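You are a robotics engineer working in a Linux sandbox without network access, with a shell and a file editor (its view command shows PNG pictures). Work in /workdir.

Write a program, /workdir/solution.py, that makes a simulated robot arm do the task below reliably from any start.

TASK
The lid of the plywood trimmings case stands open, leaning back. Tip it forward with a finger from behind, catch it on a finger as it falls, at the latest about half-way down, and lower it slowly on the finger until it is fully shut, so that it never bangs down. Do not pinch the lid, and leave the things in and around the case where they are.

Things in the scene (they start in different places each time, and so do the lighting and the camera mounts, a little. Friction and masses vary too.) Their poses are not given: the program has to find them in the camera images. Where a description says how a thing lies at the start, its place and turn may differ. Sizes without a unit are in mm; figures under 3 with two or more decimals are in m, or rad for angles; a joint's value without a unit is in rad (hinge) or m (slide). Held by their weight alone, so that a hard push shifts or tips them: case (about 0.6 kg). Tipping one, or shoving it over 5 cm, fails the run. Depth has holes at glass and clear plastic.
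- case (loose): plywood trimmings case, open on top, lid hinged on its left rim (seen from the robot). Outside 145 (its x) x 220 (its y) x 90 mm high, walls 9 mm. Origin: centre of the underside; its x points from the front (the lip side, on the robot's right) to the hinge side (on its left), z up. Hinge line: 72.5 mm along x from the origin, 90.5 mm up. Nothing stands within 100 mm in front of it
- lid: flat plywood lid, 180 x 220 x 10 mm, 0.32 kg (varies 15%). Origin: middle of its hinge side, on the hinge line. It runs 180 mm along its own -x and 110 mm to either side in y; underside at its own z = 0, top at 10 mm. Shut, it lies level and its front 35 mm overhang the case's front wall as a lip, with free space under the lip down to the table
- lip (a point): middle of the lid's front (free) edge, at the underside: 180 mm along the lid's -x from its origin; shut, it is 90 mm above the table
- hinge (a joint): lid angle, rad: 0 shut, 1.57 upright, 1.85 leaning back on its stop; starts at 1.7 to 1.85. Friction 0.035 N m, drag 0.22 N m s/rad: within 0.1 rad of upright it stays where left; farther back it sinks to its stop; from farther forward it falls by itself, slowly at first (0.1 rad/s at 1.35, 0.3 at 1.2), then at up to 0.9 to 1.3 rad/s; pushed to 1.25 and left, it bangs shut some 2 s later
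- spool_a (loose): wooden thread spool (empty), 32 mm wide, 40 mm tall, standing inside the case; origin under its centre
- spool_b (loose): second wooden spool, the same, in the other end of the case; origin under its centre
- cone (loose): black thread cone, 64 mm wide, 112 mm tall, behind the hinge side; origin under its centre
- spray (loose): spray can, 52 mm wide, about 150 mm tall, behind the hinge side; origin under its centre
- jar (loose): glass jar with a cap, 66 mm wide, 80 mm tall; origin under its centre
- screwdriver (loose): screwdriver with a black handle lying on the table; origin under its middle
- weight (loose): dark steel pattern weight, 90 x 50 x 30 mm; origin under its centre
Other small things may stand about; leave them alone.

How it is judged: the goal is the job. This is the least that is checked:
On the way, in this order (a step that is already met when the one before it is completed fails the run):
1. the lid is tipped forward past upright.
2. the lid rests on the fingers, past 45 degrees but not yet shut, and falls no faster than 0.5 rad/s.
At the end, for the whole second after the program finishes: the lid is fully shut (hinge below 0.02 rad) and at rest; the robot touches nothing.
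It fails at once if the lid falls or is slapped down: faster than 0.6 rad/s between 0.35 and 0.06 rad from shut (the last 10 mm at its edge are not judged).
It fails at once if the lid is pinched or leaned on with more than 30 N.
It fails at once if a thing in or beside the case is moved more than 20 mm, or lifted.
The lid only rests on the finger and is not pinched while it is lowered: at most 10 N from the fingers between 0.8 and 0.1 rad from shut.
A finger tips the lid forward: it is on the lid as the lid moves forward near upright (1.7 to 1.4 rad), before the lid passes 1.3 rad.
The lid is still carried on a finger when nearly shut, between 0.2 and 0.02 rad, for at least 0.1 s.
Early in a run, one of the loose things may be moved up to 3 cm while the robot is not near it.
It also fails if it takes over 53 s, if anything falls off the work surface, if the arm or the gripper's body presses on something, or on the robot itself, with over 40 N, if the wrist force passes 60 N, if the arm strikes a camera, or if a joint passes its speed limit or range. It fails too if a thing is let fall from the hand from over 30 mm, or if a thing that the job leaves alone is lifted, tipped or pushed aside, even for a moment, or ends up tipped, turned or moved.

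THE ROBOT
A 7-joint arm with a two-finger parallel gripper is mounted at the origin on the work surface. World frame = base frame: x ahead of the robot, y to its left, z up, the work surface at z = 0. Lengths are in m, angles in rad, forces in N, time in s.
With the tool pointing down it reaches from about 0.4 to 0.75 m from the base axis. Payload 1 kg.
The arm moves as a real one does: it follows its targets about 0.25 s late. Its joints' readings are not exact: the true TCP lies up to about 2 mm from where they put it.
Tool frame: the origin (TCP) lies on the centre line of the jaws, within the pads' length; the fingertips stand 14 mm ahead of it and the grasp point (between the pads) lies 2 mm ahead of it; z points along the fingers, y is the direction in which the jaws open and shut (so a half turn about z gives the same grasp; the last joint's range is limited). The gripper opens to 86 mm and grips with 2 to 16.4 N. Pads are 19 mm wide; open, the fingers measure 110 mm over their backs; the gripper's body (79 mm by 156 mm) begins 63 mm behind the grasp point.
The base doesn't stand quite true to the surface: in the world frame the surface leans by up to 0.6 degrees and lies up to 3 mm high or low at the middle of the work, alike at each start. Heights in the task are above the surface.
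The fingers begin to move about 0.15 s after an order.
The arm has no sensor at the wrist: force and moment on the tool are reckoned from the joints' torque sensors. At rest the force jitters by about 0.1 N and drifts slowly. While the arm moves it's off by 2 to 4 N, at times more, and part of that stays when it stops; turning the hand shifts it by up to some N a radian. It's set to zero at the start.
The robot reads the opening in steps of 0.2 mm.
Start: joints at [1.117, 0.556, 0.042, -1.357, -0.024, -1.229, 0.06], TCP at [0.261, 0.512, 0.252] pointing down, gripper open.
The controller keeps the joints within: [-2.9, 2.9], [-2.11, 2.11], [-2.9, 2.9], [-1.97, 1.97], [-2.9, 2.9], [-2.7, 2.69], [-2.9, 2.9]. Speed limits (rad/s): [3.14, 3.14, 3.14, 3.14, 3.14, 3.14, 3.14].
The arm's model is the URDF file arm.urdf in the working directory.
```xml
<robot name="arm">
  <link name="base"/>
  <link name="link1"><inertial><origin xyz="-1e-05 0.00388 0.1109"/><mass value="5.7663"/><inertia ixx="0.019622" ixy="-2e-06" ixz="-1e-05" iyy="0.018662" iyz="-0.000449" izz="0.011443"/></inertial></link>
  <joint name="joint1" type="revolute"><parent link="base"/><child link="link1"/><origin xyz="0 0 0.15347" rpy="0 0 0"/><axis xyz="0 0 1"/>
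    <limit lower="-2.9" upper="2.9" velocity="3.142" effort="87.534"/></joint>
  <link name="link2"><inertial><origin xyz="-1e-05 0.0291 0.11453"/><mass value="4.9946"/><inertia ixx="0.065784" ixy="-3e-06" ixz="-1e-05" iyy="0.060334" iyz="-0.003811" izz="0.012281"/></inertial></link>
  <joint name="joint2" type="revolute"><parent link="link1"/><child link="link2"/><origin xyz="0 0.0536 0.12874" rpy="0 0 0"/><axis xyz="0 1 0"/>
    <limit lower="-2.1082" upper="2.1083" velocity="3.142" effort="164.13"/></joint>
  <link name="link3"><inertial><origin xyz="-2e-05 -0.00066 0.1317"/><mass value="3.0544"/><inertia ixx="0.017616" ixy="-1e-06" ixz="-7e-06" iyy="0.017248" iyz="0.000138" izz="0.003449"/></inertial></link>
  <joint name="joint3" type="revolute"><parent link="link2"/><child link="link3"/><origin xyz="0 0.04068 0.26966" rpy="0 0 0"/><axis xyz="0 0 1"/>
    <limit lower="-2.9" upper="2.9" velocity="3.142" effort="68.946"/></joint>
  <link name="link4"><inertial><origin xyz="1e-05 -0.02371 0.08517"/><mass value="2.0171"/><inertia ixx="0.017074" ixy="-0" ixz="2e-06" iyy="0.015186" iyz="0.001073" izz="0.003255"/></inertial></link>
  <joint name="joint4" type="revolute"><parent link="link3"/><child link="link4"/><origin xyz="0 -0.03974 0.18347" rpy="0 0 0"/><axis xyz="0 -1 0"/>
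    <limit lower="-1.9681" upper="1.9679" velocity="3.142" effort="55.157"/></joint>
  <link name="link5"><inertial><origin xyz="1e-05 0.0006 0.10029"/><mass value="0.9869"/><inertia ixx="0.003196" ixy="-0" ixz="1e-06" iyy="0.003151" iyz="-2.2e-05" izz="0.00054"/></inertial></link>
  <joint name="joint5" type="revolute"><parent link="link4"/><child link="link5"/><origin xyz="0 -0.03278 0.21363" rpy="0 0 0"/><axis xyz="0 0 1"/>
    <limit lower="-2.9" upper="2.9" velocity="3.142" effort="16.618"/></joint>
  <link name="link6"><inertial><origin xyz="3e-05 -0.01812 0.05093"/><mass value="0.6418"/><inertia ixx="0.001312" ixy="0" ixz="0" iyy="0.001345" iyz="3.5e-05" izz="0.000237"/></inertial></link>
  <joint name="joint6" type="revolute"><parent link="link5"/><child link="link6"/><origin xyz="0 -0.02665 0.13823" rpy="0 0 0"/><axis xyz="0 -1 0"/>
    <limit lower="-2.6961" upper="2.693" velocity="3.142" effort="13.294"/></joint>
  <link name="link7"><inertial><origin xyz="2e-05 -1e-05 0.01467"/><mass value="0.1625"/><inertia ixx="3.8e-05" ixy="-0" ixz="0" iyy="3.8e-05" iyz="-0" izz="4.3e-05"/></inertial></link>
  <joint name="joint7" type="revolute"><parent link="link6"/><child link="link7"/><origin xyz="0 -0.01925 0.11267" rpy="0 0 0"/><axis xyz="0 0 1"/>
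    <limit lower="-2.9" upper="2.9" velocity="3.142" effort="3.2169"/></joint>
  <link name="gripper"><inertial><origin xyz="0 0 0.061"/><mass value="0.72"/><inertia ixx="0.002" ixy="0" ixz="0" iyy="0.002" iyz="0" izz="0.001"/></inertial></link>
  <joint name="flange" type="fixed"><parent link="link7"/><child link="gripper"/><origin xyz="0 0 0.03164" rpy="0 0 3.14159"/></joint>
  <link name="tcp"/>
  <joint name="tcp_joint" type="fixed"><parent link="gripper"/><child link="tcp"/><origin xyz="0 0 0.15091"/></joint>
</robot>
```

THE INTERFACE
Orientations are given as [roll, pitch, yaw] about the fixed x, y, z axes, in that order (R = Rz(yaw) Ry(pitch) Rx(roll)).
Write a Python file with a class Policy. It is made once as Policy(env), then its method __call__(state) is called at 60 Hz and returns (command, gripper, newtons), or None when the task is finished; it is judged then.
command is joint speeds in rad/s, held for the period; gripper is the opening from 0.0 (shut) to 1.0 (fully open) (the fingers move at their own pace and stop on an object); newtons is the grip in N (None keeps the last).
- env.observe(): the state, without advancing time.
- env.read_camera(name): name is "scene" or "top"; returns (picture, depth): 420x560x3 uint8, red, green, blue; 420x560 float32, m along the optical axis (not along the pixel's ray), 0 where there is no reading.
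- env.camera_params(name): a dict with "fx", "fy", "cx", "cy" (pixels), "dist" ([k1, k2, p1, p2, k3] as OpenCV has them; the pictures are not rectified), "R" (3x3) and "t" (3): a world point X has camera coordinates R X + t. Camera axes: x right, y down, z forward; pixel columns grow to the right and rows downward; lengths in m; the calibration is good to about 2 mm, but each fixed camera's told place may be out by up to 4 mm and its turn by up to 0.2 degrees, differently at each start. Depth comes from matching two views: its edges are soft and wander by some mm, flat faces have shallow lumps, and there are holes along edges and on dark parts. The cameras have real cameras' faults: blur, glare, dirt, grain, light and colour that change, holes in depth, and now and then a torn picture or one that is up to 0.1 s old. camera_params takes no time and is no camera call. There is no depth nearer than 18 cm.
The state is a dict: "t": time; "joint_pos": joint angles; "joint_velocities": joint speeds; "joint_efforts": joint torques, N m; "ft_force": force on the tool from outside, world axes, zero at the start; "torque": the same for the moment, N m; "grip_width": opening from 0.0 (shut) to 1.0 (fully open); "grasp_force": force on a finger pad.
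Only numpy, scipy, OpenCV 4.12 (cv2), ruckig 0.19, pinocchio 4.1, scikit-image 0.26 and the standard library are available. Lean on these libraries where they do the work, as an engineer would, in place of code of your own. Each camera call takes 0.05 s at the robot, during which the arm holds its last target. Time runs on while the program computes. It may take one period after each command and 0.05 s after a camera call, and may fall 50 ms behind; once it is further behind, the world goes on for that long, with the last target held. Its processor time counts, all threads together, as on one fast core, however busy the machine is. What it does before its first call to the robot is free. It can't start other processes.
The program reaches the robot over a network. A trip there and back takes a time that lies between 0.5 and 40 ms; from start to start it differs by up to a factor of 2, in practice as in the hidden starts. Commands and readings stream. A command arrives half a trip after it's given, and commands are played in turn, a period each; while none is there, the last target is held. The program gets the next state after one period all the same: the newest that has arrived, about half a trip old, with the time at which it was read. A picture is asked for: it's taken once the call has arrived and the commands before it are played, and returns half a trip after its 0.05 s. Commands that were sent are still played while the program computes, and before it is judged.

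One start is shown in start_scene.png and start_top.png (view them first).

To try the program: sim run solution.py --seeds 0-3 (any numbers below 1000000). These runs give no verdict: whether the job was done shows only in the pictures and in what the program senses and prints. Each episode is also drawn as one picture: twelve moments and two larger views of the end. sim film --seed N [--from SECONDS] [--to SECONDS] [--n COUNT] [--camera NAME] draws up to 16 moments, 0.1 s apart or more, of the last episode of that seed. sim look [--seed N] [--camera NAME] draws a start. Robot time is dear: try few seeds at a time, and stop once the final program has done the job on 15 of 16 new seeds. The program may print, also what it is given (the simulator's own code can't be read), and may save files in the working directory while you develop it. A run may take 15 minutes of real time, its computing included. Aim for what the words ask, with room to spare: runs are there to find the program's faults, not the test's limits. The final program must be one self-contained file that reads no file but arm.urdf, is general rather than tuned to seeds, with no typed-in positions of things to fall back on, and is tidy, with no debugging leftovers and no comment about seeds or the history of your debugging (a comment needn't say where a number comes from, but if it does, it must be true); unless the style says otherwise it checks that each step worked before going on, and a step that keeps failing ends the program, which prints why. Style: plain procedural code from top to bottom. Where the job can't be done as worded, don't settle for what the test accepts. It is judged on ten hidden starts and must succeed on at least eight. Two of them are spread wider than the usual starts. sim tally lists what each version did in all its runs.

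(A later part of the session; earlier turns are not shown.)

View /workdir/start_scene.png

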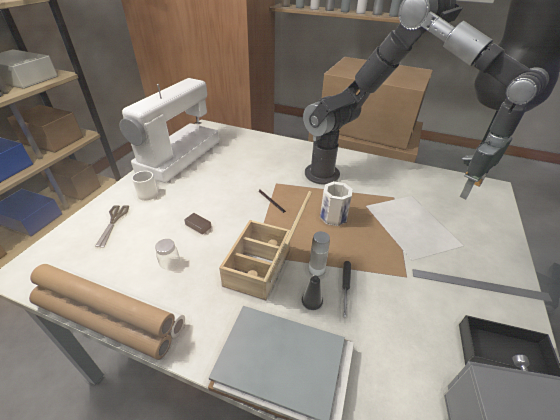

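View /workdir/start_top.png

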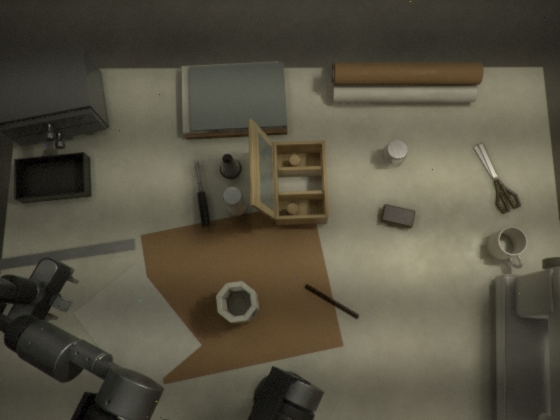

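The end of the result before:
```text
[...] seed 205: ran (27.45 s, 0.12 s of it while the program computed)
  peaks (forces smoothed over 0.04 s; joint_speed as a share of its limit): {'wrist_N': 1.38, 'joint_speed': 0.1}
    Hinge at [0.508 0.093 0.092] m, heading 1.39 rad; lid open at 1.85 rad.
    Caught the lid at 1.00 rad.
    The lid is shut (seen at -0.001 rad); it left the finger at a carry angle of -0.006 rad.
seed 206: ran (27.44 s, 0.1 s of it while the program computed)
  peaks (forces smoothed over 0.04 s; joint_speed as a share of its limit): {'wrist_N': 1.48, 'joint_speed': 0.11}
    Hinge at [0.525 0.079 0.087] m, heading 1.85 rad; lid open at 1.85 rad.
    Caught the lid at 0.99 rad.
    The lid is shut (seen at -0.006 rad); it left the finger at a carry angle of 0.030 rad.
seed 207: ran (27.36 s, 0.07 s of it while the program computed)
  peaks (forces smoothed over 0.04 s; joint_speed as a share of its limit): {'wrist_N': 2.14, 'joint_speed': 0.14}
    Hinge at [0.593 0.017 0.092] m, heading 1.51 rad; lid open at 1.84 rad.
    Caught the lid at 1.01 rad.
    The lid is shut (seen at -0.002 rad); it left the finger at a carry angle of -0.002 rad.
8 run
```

```bash
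cd /workdir; sim run solution.py --seeds 208-215 | grep -v -e printed: -e drawn; sim tally
python - <<'E'
import cv2,glob,numpy as np
T=[]
for s in range(200,216):
    im=cv2.imread(sorted(glob.glob(f'pics/film_*_{s}.png'))[-1])
    a=im[0:225,0:300][80:190,90:240];b=im[675:,600:][160:380,180:480]
    T.append(np.vstack([cv2.resize(a,(300,220),interpolation=cv2.INTER_CUBIC),b]))
cv2.imwrite('pics/a.png',np.vstack([np.hstack(T[i:i+6]+[np.zeros_like(T[0])]*(6-len(T[i:i+6]))) for i in (0,6,12)]))
E
```

View /workdir/pics/a.png

```bash
cd /workdir; cat solution.py
```

```text
seed 208: ran (27.37 s, 0.1 s of it while the program computed)
  peaks (forces smoothed over 0.04 s; joint_speed as a share of its limit): {'wrist_N': 1.56, 'joint_speed': 0.1}
    Hinge at [0.538 0.124 0.088] m, heading 1.44 rad; lid open at 1.85 rad.
    Caught the lid at 1.00 rad.
    The lid is shut (seen at -0.004 rad); it left the finger at a carry angle of 0.033 rad.
seed 209: ran (27.46 s, 0.16 s of it while the program computed)
  peaks (forces smoothed over 0.04 s; joint_speed as a share of its limit): {'wrist_N': 1.53, 'joint_speed': 0.09}
    Hinge at [0.446 0.125 0.094] m, heading 1.37 rad; lid open at 1.85 rad.
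    Caught the lid at 1.02 rad.
    The lid is shut (seen at -0.006 rad); it left the finger at a carry angle of 0.018 rad.
seed 210: ran (27.38 s, 0.08 s of it while the program computed)
  peaks (forces smoothed over 0.04 s; joint_speed as a share of its limit): {'wrist_N': 1.51, 'joint_speed': 0.12}
    Hinge at [0.509 0.04  0.088] m, heading 1.27 rad; lid open at 1.85 rad.
    Caught the lid at 1.00 rad.
    The lid is shut (seen at -0.007 rad); it left the finger at a carry angle of 0.055 rad.
seed 211: ran (27.38 s, 0.09 s of it while the program computed)
  peaks (forces smoothed over 0.04 s; joint_speed as a share of its limit): {'wrist_N': 1.88, 'joint_speed': 0.12}
    Hinge at [0.496 0.057 0.086] m, heading 2.12 rad; lid open at 1.85 rad.
    Caught the lid at 0.99 rad.
    The lid is shut (seen at -0.000 rad); it left the finger at a carry angle of 0.034 rad.
seed 212: ran (27.36 s, 0.09 s of it while the program computed)
  peaks (forces smoothed over 0.04 s; joint_speed as a share of its limit): {'wrist_N': 1.39, 'joint_speed': 0.14}
    Hinge at [ 0.477 -0.026  0.087] m, heading 1.55 rad; lid open at 1.85 rad.
    Caught the lid at 0.99 rad.
    The lid is shut (seen at -0.001 rad); it left the finger at a carry angle of 0.043 rad.
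seed 213: ran (27.44 s, 0.1 s of it while the program computed)
  peaks (forces smoothed over 0.04 s; joint_speed as a share of its limit): {'wrist_N': 2.04, 'joint_speed': 0.09}
    Hinge at [0.517 0.154 0.086] m, heading 1.87 rad; lid open at 1.85 rad.
    Caught the lid at 0.99 rad.
    The lid is shut (seen at -0.000 rad); it left the finger at a carry angle of 0.024 rad.
seed 214: ran (27.42 s, 0.09 s of it while the program computed)
  peaks (forces smoothed over 0.04 s; joint_speed as a share of its limit): {'wrist_N': 2.3, 'joint_speed': 0.15}
    Hinge at [ 0.512 -0.062  0.094] m, heading 1.78 rad; lid open at 1.85 rad.
    Caught the lid at 1.01 rad.
    The lid is shut (seen at -0.007 rad); it left the finger at a carry angle of -0.002 rad.
seed 215: ran (27.48 s, 0.18 s of it while the program computed)
  peaks (forces smoothed over 0.04 s; joint_speed as a share of its limit): {'wrist_N': 1.68, 'joint_speed': 0.21}
    Hinge at [ 0.521 -0.119  0.091] m, heading 1.84 rad; lid open at 1.85 rad.
    Caught the lid at 1.02 rad.
    The lid is shut (seen at -0.009 rad); it left the finger at a carry angle of 0.013 rad.
8 run
version 1, grab.py: 2 runs, on seeds 0-1; peak wrist force 0 N, highest fall 0 mm, largest shift of a thing to be left alone 0 mm
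version 2, grab.py: 14 runs, on seeds 2-15; peak wrist force 0 N, highest fall 0 mm, largest shift of a thing to be left alone 0 mm
version 3, solution.py: 1 runs, on seeds 0; peak wrist force 2 N, highest fall 0 mm, largest shift of a thing to be left alone 0 mm
version 4, probe.py: 1 runs, on seeds 1; peak wrist force 2 N, highest fall 0 mm, largest shift of a thing to be left alone 0 mm
version 5, probe.py: 1 runs, on seeds 2; peak wrist force 2 N, highest fall 0 mm, largest shift of a thing to be left alone 0 mm
version 6, fault_a.py: 1 runs, on seeds 3; peak wrist force 1 N, highest fall 0 mm, largest shift of a thing to be left alone 0 mm
version 7, fault_b.py: 1 runs, on seeds 4; peak wrist force 1 N, highest fall 0 mm, largest shift of a thing to be left alone 0 mm
version 8, fault_a.py: 1 runs, on seeds 3; peak wrist force 2 N, highest fall 0 mm, largest shift of a thing to be left alone 0 mm
version 9, solution.py: 8 runs, on seeds 100-107; peak wrist force 2 N, highest fall 0 mm, largest shift of a thing to be left alone 0 mm
version 10, probe.py: 2 runs, on seeds 100,107; peak wrist force 1 N, highest fall 0 mm, largest shift of a thing to be left alone 0 mm
version 11, solution.py as it stands: 16 runs, on seeds 200-215; peak wrist force 2 N, highest fall 0 mm, largest shift of a thing to be left alone 1 mm
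```

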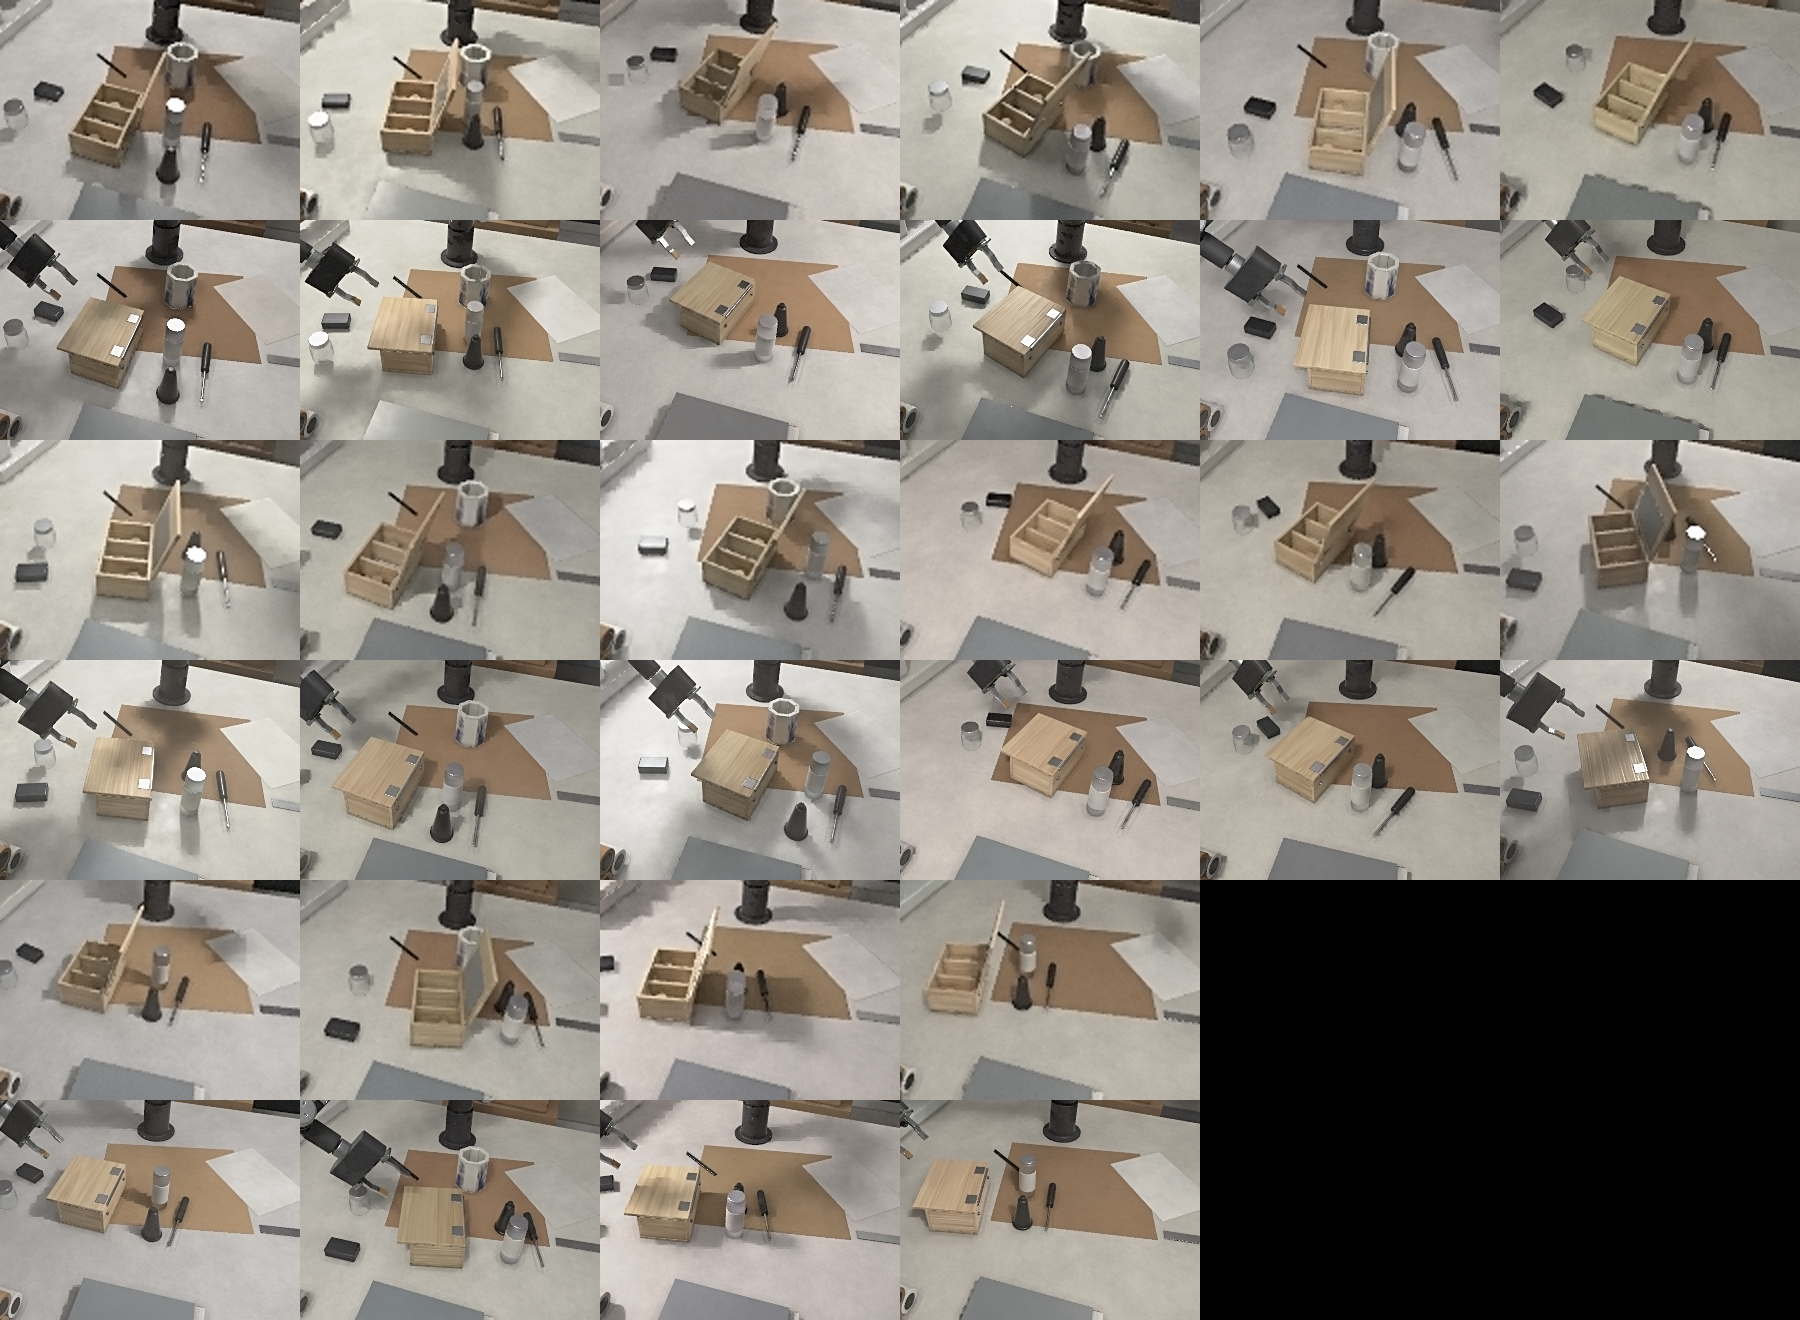

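```text
"""Shut the lid of the trimmings case gently.

The hand comes down over the lid's free edge with its jaws apart, one finger on either side, and then
swings about the hinge. The rear finger tips the lid past upright; the lid falls onto the front finger
and rides down on it. The jaws always stay far wider than the lid is thick, so it is never pinched.
"""
import os
from collections import namedtuple
from itertools import chain
from types import SimpleNamespace

import cv2
import numpy as np
import pinocchio as pin
import ruckig
from scipy import ndimage
from scipy.interpolate import CubicSpline
from scipy.optimize import least_squares
from scipy.spatial import KDTree
from scipy.spatial.transform import Rotation

# Case and lid (m, rad).
CASE_DEPTH = 0.145
WALL = 0.009
HINGE_HEIGHT = 0.0905
LID_LENGTH = 0.180
LID_WIDTH = 0.220
LID_THICKNESS = 0.010
LID_STOP = 1.85

# Robot.
PERIOD = 1 / 60
JAW_MAX = 0.086
FINGERTIP_AHEAD = 0.014
GRIP_NEWTONS = 10.0
SETTLE_SECONDS = 0.5
FORCE_GUARD = 20.0
PAD_LOADED = 0.1            # N; above this the lid is on a pad

# The manoeuvre. A "carry angle" is the angle the lid has when it rests on the front finger.
JAW_CATCH = 0.046           # opening while tipping and catching; it sets how far the lid falls freely
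FREE_PLAY = (JAW_CATCH - LID_THICKNESS) / LID_LENGTH
CATCH_ANGLE = 1.02          # carry angle at which the hand waits for the falling lid
END_ANGLE = -0.03           # carry angle a little below shut, so that the rim takes the lid over
END_PITCH = 0.70            # slope of the hand at the end; it keeps the hand's body above the low things
SWING_SPEED = 0.18          # rad/s about the hinge
HOVER_HEIGHT = 0.075
LATEST_RETRY = 24.0         # s; a later attempt would not finish in time

UP = np.array([0.0, 0.0, 1.0])

Case = namedtuple("Case", "hinge yaw")          # middle of the hinge line, and the heading of the case's x
View = namedtuple("View", "points eye table")   # one camera's points (z above the table) and table plane
Grip = namedtuple("Grip", "flip shift lean")    # half turn of the hand; its place and lean along the hinge


class StepFailed(Exception):
    """A step went wrong in a way that ends the program."""


# ---------------------------------------------------------------- seeing

def read_view(env, camera):
    """Points over the work area from the median of three depth pictures, levelled on the table."""
    params = env.camera_params(camera)
    near, middle, far = np.sort([env.read_camera(camera)[1] for _ in range(3)], axis=0)
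    depth = np.where(near > 0, middle, (middle + far) / 2)
    rows, cols = np.nonzero(middle > 0)
    matrix = np.array([[params["fx"], 0, params["cx"]], [0, params["fy"], params["cy"]], [0, 0, 1]])
    pixels = np.stack([cols, rows], axis=1).astype(float)[:, None]
    rays = cv2.undistortPoints(pixels, matrix, np.asarray(params["dist"], float))[:, 0]
    local = np.c_[rays, np.ones(len(rays))] * depth[rows, cols][:, None]
    points = (local - params["t"]) @ params["R"]
    reach = np.hypot(points[:, 0], points[:, 1])
    points = points[(reach > 0.22) & (reach < 0.85) & (points[:, 0] > 0.15)
                    & (points[:, 2] > -0.04) & (points[:, 2] < 0.32)]

    basis = np.c_[points[:, :2], np.ones(len(points))]
    table = np.zeros(3)
    for band in (0.025, 0.010, 0.006, 0.006):
        flat = np.abs(points[:, 2] - basis @ table) < band
        table = np.linalg.lstsq(basis[flat], points[flat, 2], rcond=None)[0]
    points[:, 2] -= basis @ table
    return View(points, -params["R"].T @ params["t"], table)


def lid_coordinates(points, hinge_xy, yaw, angle):
    """Points as (from the hinge to the lip, along the hinge, off the lid's underside)."""
    offset = points - np.r_[hinge_xy, HINGE_HEIGHT]
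    x, y, z = (offset @ Rotation.from_euler("z", yaw).as_matrix()).T
    return np.stack([z * np.sin(angle) - x * np.cos(angle), y, x * np.sin(angle) + z * np.cos(angle)], axis=-1)


def guess_lids(view):
    """Rough (hinge_xy, yaw) for every tall, narrow thing that is about as long as the lid."""
    tall = view.points[(view.points[:, 2] > 0.19) & (view.points[:, 2] < 0.28), :2]
    if len(tall) < 100:
        return
    cells = ((tall - tall.min(axis=0)) / 0.01).astype(int)
    counts = np.zeros(cells.max(axis=0) + 1)
    np.add.at(counts, tuple(cells.T), 1)
    labels = ndimage.label(counts >= 2, structure=np.ones((3, 3)))[0][tuple(cells.T)]
    for label in range(1, labels.max() + 1):
        blob = tall[labels == label]
        if len(blob) < 100:
            continue
        axes = np.linalg.svd(blob - blob.mean(axis=0), full_matrices=False)[2]
        low, high = np.percentile(blob @ axes.T, [1, 99], axis=0)
        length, width = high - low
        if abs(length - LID_WIDTH) < 0.05 and width < 0.08:
            back = axes[1] * np.sign(axes[1][1])    # the hinge is on the robot's left
            yield (low + high) / 2 @ axes - 0.04 * back, np.arctan2(back[1], back[0])


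def fit_lid(views, hinge_xy, yaw):
    """Fit the open lid's plane to the points; returns (hinge_xy, yaw, angle), or None for a poor fit."""
    angle = LID_STOP
    for band in (0.030, 0.015, 0.012):
        points, faces = [], []
        for view in views:
            out, along, off = lid_coordinates(view.points, hinge_xy, yaw, angle).T
            on_lid = (out > 0.02) & (out < 0.165) & (np.abs(along) < 0.095)
            on_lid &= np.abs(off - LID_THICKNESS / 2) < band
            sees_top = lid_coordinates(view.eye, hinge_xy, yaw, angle)[2] > 0
            points.append(view.points[on_lid])
            faces.append(np.full(on_lid.sum(), LID_THICKNESS * sees_top))
        points, faces = np.vstack(points), np.concatenate(faces)
        if len(points) < 300:
            return None
        back = np.array([np.cos(yaw), np.sin(yaw)])
        fit = least_squares(lambda p: lid_coordinates(points, hinge_xy + p[0] * back, p[1], p[2])[:, 2] - faces,
                            [0.0, yaw, angle], bounds=(-np.inf, [np.inf, np.inf, LID_STOP]),
                            loss="soft_l1", f_scale=0.003)
        hinge_xy, yaw, angle = hinge_xy + fit.x[0] * back, fit.x[1], fit.x[2]
    if fit.fun.std() > 0.006 or angle < 1.6:
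        return None
    return hinge_xy, yaw, angle


def outline_seen(views, hinge_xy, yaw, angle):
    """The share of the case's rim and the lid's free edge that has measured points on it."""
    side, front = LID_WIDTH / 2 - WALL / 2, CASE_DEPTH - WALL / 2
    lip = LID_LENGTH * np.array([np.cos(angle), 0, np.sin(angle)])
    edges = [([0, -side, 0], [front, -side, 0]), ([0, side, 0], [front, side, 0]),
             ([front, -side, 0], [front, side, 0]), (lip - [0, side, 0], lip + [0, side, 0])]
    outline = np.vstack([np.linspace(start, end, 15) for start, end in edges])
    points = lid_coordinates(np.vstack([view.points for view in views]), hinge_xy, yaw, 0.0)
    points = points[np.linalg.norm(points, axis=1) < 0.25]
    return np.mean(KDTree(points).query(outline)[0] < 0.012)


def find_case(top, scene):
    """The case and its open lid's angle, or None."""
    views = [top, scene]
    fits = [fit_lid(views, *guess) for view in views for guess in guess_lids(view)]
    scored = [(outline_seen(views, *fit), fit) for fit in fits if fit]
    score, fit = max(scored, key=lambda pair: pair[0], default=(0, None))
    if score < 0.7:
        return None
    hinge_xy, yaw, angle = fit
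    table_height = np.clip((top.table + scene.table) / 2 @ np.r_[hinge_xy, 1], -0.004, 0.004)
    return Case(np.r_[hinge_xy, table_height + HINGE_HEIGHT], yaw), angle


def lid_angle(views, case, hand):
    """The lid's angle from the points in the ring it sweeps, those at the hand left out; nan if unseen."""
    samples = []
    for view in views:
        points = view.points[np.linalg.norm(view.points - hand, axis=1) > 0.07]
        front, along, up = lid_coordinates(points, case.hinge[:2], case.yaw, 0.0).T
        radius, angles = np.hypot(front, up), np.arctan2(up, front)
        ring = (radius > 0.085) & (radius < 0.19) & (np.abs(along) < 0.13) & (angles > -0.02) & (angles < 2.2)
        eye_front, _, eye_up = lid_coordinates(view.eye, case.hinge[:2], case.yaw, 0.0)
        sees_top = np.arctan2(eye_up, eye_front) > angles[ring]
        samples.append(angles[ring] - sees_top * LID_THICKNESS / radius[ring])
    samples = np.concatenate(samples)
    raised = samples[samples > 0.25]    # above the case's rim and dividers
    if len(raised) > 40:
        return np.median(raised)
    return np.median(samples) if len(samples) > 500 else np.nan


# ---------------------------------------------------------------- planning

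def tool_pose(robot, joints):
    pin.framesForwardKinematics(robot.model, robot.data, joints)
    return robot.data.oMf[robot.tcp].copy()


def solve_joints(robot, pose, joints):
    """Joint angles for a tool pose, near the given ones; None if it is out of comfortable reach."""
    for _ in range(40):
        error = pin.log6(tool_pose(robot, joints).actInv(pose)).vector
        if np.linalg.norm(error) < 1e-5:
            inside = np.abs(joints) < robot.model.upperPositionLimit - 0.08
            elbow_bent = abs(joints[3]) > 0.45
            return joints if inside.all() and elbow_bent else None
        jacobian = pin.computeFrameJacobian(robot.model, robot.data, joints, robot.tcp)
        joints = joints + jacobian.T @ np.linalg.solve(jacobian @ jacobian.T + 1e-5 * np.eye(6), error)
    return None


def shifted(pose, offset):
    return pin.SE3(pose.rotation, pose.translation + offset)


def carry_opening(angle):
    """The jaws open wide on the way down, which lifts the hand's body relative to the carrying finger."""
    return np.interp(angle, [0.35, CATCH_ANGLE], [JAW_MAX, JAW_CATCH])


def carry_pose(case, grip, angle):
    """The tool pose at which the lip, at this lid angle, rests on the front finger's pad."""
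    front = -np.array([np.cos(case.yaw), np.sin(case.yaw), 0.0])
    to_robot = np.cross(front, UP)
    pitch = END_PITCH + angle * (1 - END_PITCH / 1.5)       # the fingers are parallel to the lid at 1.5 rad
    to_wrist = np.cos(pitch) * front + np.sin(pitch) * UP
    across = np.cos(pitch) * UP - np.sin(pitch) * front
    overlap = 0.025 + 0.004 * angle                         # fingertip past the lip; it eases out going down
    lip = case.hinge + LID_LENGTH * (np.cos(angle) * front + np.sin(angle) * UP) + grip.shift * to_robot
    fingertips = lip - overlap * to_wrist + carry_opening(angle) / 2 * across
    tool_z = -np.cos(grip.lean) * to_wrist - np.sin(grip.lean) * to_robot
    tool_y = grip.flip * across
    return pin.SE3(np.c_[np.cross(tool_y, tool_z), tool_y, tool_z], fingertips - FINGERTIP_AHEAD * tool_z)


def line(start, end, count=8):
    """Waypoints (pose, opening) along a straight line, with the jaws wide open."""
    turn = pin.log3(start.rotation.T @ end.rotation)
    return [(pin.SE3(start.rotation @ pin.exp3(s * turn), (1 - s) * start.translation + s * end.translation),
             JAW_MAX) for s in np.linspace(0, 1, count)]


def arc(case, grip, start, end, count=30):
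    """Waypoints (pose, opening) about the hinge between two carry angles."""
    return [(carry_pose(case, grip, a), carry_opening(a)) for a in np.linspace(start, end, count)]


def solve_path(robot, waypoints, joints):
    """Rows of seven joint angles and the opening for the waypoints; None if the arm can't follow them."""
    rows = []
    for pose, opening in waypoints:
        previous, joints = joints, solve_joints(robot, pose, joints)
        if joints is None or np.abs(joints - previous).max() > 0.3:
            return None
        rows.append(np.r_[joints, opening])
    return np.array(rows)


def plan_with_grip(robot, case, entry_angle, grip):
    """Joint paths for every leg of the job, by name; None if one of them is out of reach."""
    front = -np.array([np.cos(case.yaw), np.sin(case.yaw), 0.0])
    start = tool_pose(robot, robot.target)
    entry, end = carry_pose(case, grip, entry_angle), carry_pose(case, grip, END_ANGLE)
    hover = shifted(entry, HOVER_HEIGHT * UP)
    raised = shifted(start, (hover.translation[2] - start.translation[2]) * UP)
    clear = shifted(end, 0.035 * front)
    legs = {"rise": line(start, raised),
            "travel": line(raised, hover, 30),
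            "descend": line(hover, entry),
            "tip": arc(case, grip, entry_angle, CATCH_ANGLE),
            "lower": arc(case, grip, CATCH_ANGLE, END_ANGLE),
            "slide out": line(end, clear),
            "leave": line(clear, shifted(clear, 0.02 * front + 0.10 * UP))}
    paths, joints = {}, robot.target
    for name, waypoints in legs.items():
        paths[name] = solve_path(robot, waypoints, joints)
        if paths[name] is None:
            return None
        joints = paths[name][-1, :7]
    return paths


def plan_job(robot, case, entry_angle):
    """Take the lid in the middle if possible, else nearer the robot and with the hand leaning towards it."""
    for shift, lean in ((0, 0), (0.03, 0.15), (0.04, 0.3), (0.05, 0.45), (0.06, 0.6), (-0.03, -0.15), (-0.04, -0.3)):
        plans = [plan_with_grip(robot, case, entry_angle, Grip(flip, shift, lean)) for flip in (1, -1)]
        plans = [paths for paths in plans if paths]
        if plans:
            return min(plans, key=lambda paths: np.abs(paths["lower"][:, 6]).max())
    raise StepFailed("the lid's way down is out of the arm's reach")


# ---------------------------------------------------------------- moving

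def command(robot, joints):
    """One period's command, which takes the arm's target to these joint angles."""
    speeds = (joints - robot.target) / PERIOD
    robot.target = joints
    return speeds, float(np.clip(robot.opening / JAW_MAX, 0, 1)), GRIP_NEWTONS


def hold(robot, seconds):
    for _ in range(round(seconds / PERIOD)):
        yield command(robot, robot.target)


def follow(robot, path, seconds):
    """Run along a path, cruising at the pace that covers it in `seconds`; give up on a hard contact."""
    spline = CubicSpline(np.linspace(0, 1, len(path)), path)
    request, progress = ruckig.InputParameter(1), ruckig.Trajectory(1)
    request.current_position, request.target_position = [0.0], [1.0]
    request.max_velocity, request.max_acceleration, request.max_jerk = [1 / seconds], [2.5 / seconds], [12 / seconds]
    ruckig.Ruckig(1).calculate(request, progress)
    force_before = robot.state["ft_force"]
    for t in np.arange(PERIOD, progress.duration + PERIOD, PERIOD):
        if np.linalg.norm(robot.state["ft_force"] - force_before) > FORCE_GUARD:
            raise StepFailed("the hand ran into something")
        row = spline(progress.at_time(min(t, progress.duration))[0][0])
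        robot.opening = row[7]
        yield command(robot, row[:7])


def settle(robot):
    """Let the arm catch up with its target, and check that it did."""
    yield from hold(robot, SETTLE_SECONDS)
    reached, wanted = tool_pose(robot, robot.state["joint_pos"]), tool_pose(robot, robot.target)
    miss = np.linalg.norm(reached.translation - wanted.translation)
    if miss > 0.008:
        raise StepFailed(f"the hand stopped {miss * 1000:.0f} mm off its target")


def go_back(robot, paths):
    """Return from above the lid to where the arm started, out of the cameras' way."""
    yield from follow(robot, paths["travel"][::-1], 2.0)
    yield from follow(robot, paths["rise"][::-1], 0.6)
    yield from settle(robot)


def lift_off(robot, paths):
    """Draw the fingers off the lid along their own length, then move back to the hovering pose."""
    here = tool_pose(robot, robot.target)
    drawn = shifted(here, -0.06 * here.rotation[:, 2] + 0.04 * UP)
    path = solve_path(robot, line(here, drawn), robot.target)
    if path is None:
        raise StepFailed("there is no way to lift the hand off the lid")
    yield from follow(robot, path, 1.0)
    yield from follow(robot, np.array([path[-1], paths["travel"][-1]]), 1.2)


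# ---------------------------------------------------------------- the job

def look_at_lid(env, robot, case):
    views = [read_view(env, "top"), read_view(env, "scene")]
    return lid_angle(views, case, tool_pose(robot, robot.target).translation)


def tip_and_catch(env, robot):
    """One attempt to get the lid onto the front finger.

    Returns (case, paths), or None with the arm back at its start if it is worth trying again.
    """
    top, scene = read_view(env, "top"), read_view(env, "scene")
    found = find_case(top, scene)
    if not found:
        print("No open lid in sight.")
        yield from hold(robot, 1.0)
        return None
    case, open_angle = found
    print(f"Hinge at {case.hinge.round(3)} m, heading {case.yaw:.2f} rad; lid open at {open_angle:.2f} rad.")
    entry_angle = open_angle - FREE_PLAY / 2
    paths = plan_job(robot, case, entry_angle)

    yield from follow(robot, paths["rise"], 0.6)
    yield from follow(robot, paths["travel"], 2.2)
    yield from settle(robot)

    # If the case was shifted meanwhile, the lid appears at another angle about the remembered hinge.
    hand = tool_pose(robot, robot.target).translation
    change = lid_angle([read_view(env, "scene")], case, hand) - lid_angle([scene], case, hand)
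    if not abs(change) < 0.04:
        print("The lid is no longer where it was seen.")
        yield from go_back(robot, paths)
        return None

    yield from follow(robot, paths["descend"], 1.3)
    robot.opening = JAW_CATCH
    yield from settle(robot)
    yield from follow(robot, paths["tip"], (entry_angle - CATCH_ANGLE) / SWING_SPEED)
    yield from settle(robot)

    for _ in range(4):
        yield from hold(robot, 0.5)
        angle = look_at_lid(env, robot, case)
        if abs(angle - CATCH_ANGLE) < FREE_PLAY / 2:
            print(f"Caught the lid at {angle:.2f} rad.")
            return case, paths
        if angle > 1.5:
            print("The lid did not tip.")
            yield from lift_off(robot, paths)
            yield from go_back(robot, paths)
            return None
    raise StepFailed(f"the lid is not resting on the front finger (seen at {angle:.2f} rad)")


def lower_lid(robot, path):
    """Carry the lid down; returns the carry angle at which its weight was last felt on the finger."""
    last_loaded = path[0, :7]
    for step in chain(follow(robot, path, (CATCH_ANGLE - END_ANGLE) / SWING_SPEED), settle(robot)):
        if robot.state["grasp_force"] > PAD_LOADED:
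            last_loaded = robot.state["joint_pos"]
        yield step
    heights = [tool_pose(robot, row[:7]).translation[2] for row in path[::-1]]
    return np.interp(tool_pose(robot, last_loaded).translation[2], heights,
                     np.linspace(END_ANGLE, CATCH_ANGLE, len(path)))


def shut_the_lid(env, robot):
    """The whole job, as a generator of commands."""
    robot.target = np.array(robot.state["joint_pos"])
    yield from hold(robot, 1.0)     # a lid that starts short of its stop sinks back first

    caught = None
    while not caught:
        if robot.state["t"] > LATEST_RETRY:
            raise StepFailed("repeated attempts did not get the lid onto the finger")
        caught = yield from tip_and_catch(env, robot)
    case, paths = caught

    release_angle = yield from lower_lid(robot, paths["lower"])
    # The pad slopes down to its tip, so sliding out level also sets down a lid that is still a little open.
    yield from follow(robot, paths["slide out"], 1.5)
    yield from follow(robot, paths["leave"], 1.0)
    yield from settle(robot)

    angle = look_at_lid(env, robot, case)
    if not abs(angle) < 0.06:
        raise StepFailed(f"the lid does not look shut (seen at {angle:.2f} rad)")
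    if release_angle > 0.1:
        raise StepFailed(f"the lid is shut, but left the finger early, at a carry angle of {release_angle:.2f} rad")
    print(f"The lid is shut (seen at {angle:.3f} rad); it left the finger at a carry angle of {release_angle:.3f} rad.")


class Policy:
    def __init__(self, env):
        beside_program = os.path.join(os.path.dirname(os.path.abspath(__file__)), "arm.urdf")
        model = pin.buildModelFromUrdf(beside_program if os.path.exists(beside_program) else "arm.urdf")
        self.robot = SimpleNamespace(model=model, data=model.createData(), tcp=model.getFrameId("tcp"),
                                     state=None, target=None, opening=JAW_MAX)
        self.job = shut_the_lid(env, self.robot)

    def __call__(self, state):
        self.robot.state = state
        try:
            return next(self.job, None)
        except StepFailed as reason:
            print(f"Stopped: {reason}.")
            return None
```

```bash
cd /workdir; cat > off3.py <<'E'
import pickle,numpy as np,solution as S
class Env:
    def __init__(s,d): s.d=d;s.i=0
    def camera_params(s,c): return s.d[c+'_p']
    def read_camera(s,c): s.i+=1;return s.d[c][s.i%3]
r=S.Policy(None).robot;r.target=np.array([1.117,0.556,0.042,-1.357,-0.024,-1.229,0.06])
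for i in range(16):
    e=Env(pickle.load(open(f'data/s{i}.pkl','rb')));top,sc=S.read_view(e,'top'),S.read_view(e,'scene');c,a=S.find_case(top,sc);p=S.plan_job(r,c,a-.1)
    X=top.points;L=S.lid_coordinates(X,c.hinge[:2],c.yaw,0.);m=(L[:,0]>.19)&(L[:,0]<.5)&(abs(L[:,1])<.22)&(X[:,2]>.06)&(X[:,2]<.1)
    d=1
    for q in np.vstack([p['lower'][-5:],p['slide out'],p['leave']]):
        T=S.tool_pose(r,q[:7]);P=(X[m]-T.translation)@T.rotation-[0,0,-.106]
        d=min(d,np.linalg.norm(np.maximum(abs(P)-[.04,.078,.045],0),axis=1).min())
    print(i,'jar at',np.median(L[m],0)[:2].round(3),'clearance mm %.0f'%(d*1e3))
E
python off3.py; mkdir -p dev; mv grab.py v?.py off*.py ana*.py mkprobe.py probe.py fault_?.py data dev/; ls
```

```text
0 jar at [ 0.339 -0.098] clearance mm 50
1 jar at [0.35  0.072] clearance mm 52
2 jar at [0.341 0.107] clearance mm 65
3 jar at [ 0.335 -0.099] clearance mm 50
4 jar at [0.345 0.095] clearance mm 55
5 jar at [0.338 0.088] clearance mm 50
6 jar at [ 0.336 -0.072] clearance mm 35
7 jar at [ 0.336 -0.061] clearance mm 37
8 jar at [0.343 0.06 ] clearance mm 40
9 jar at [0.32  0.104] clearance mm 59
10 jar at [0.338 0.062] clearance mm 36
11 jar at [0.332 0.083] clearance mm 41
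12 jar at [ 0.332 -0.081] clearance mm 39
13 jar at [0.332 0.092] clearance mm 51
14 jar at [0.339 0.079] clearance mm 40
15 jar at [ 0.338 -0.083] clearance mm 38
arm.urdf
dev
pics
solution.py
start_scene.png
start_top.png
```

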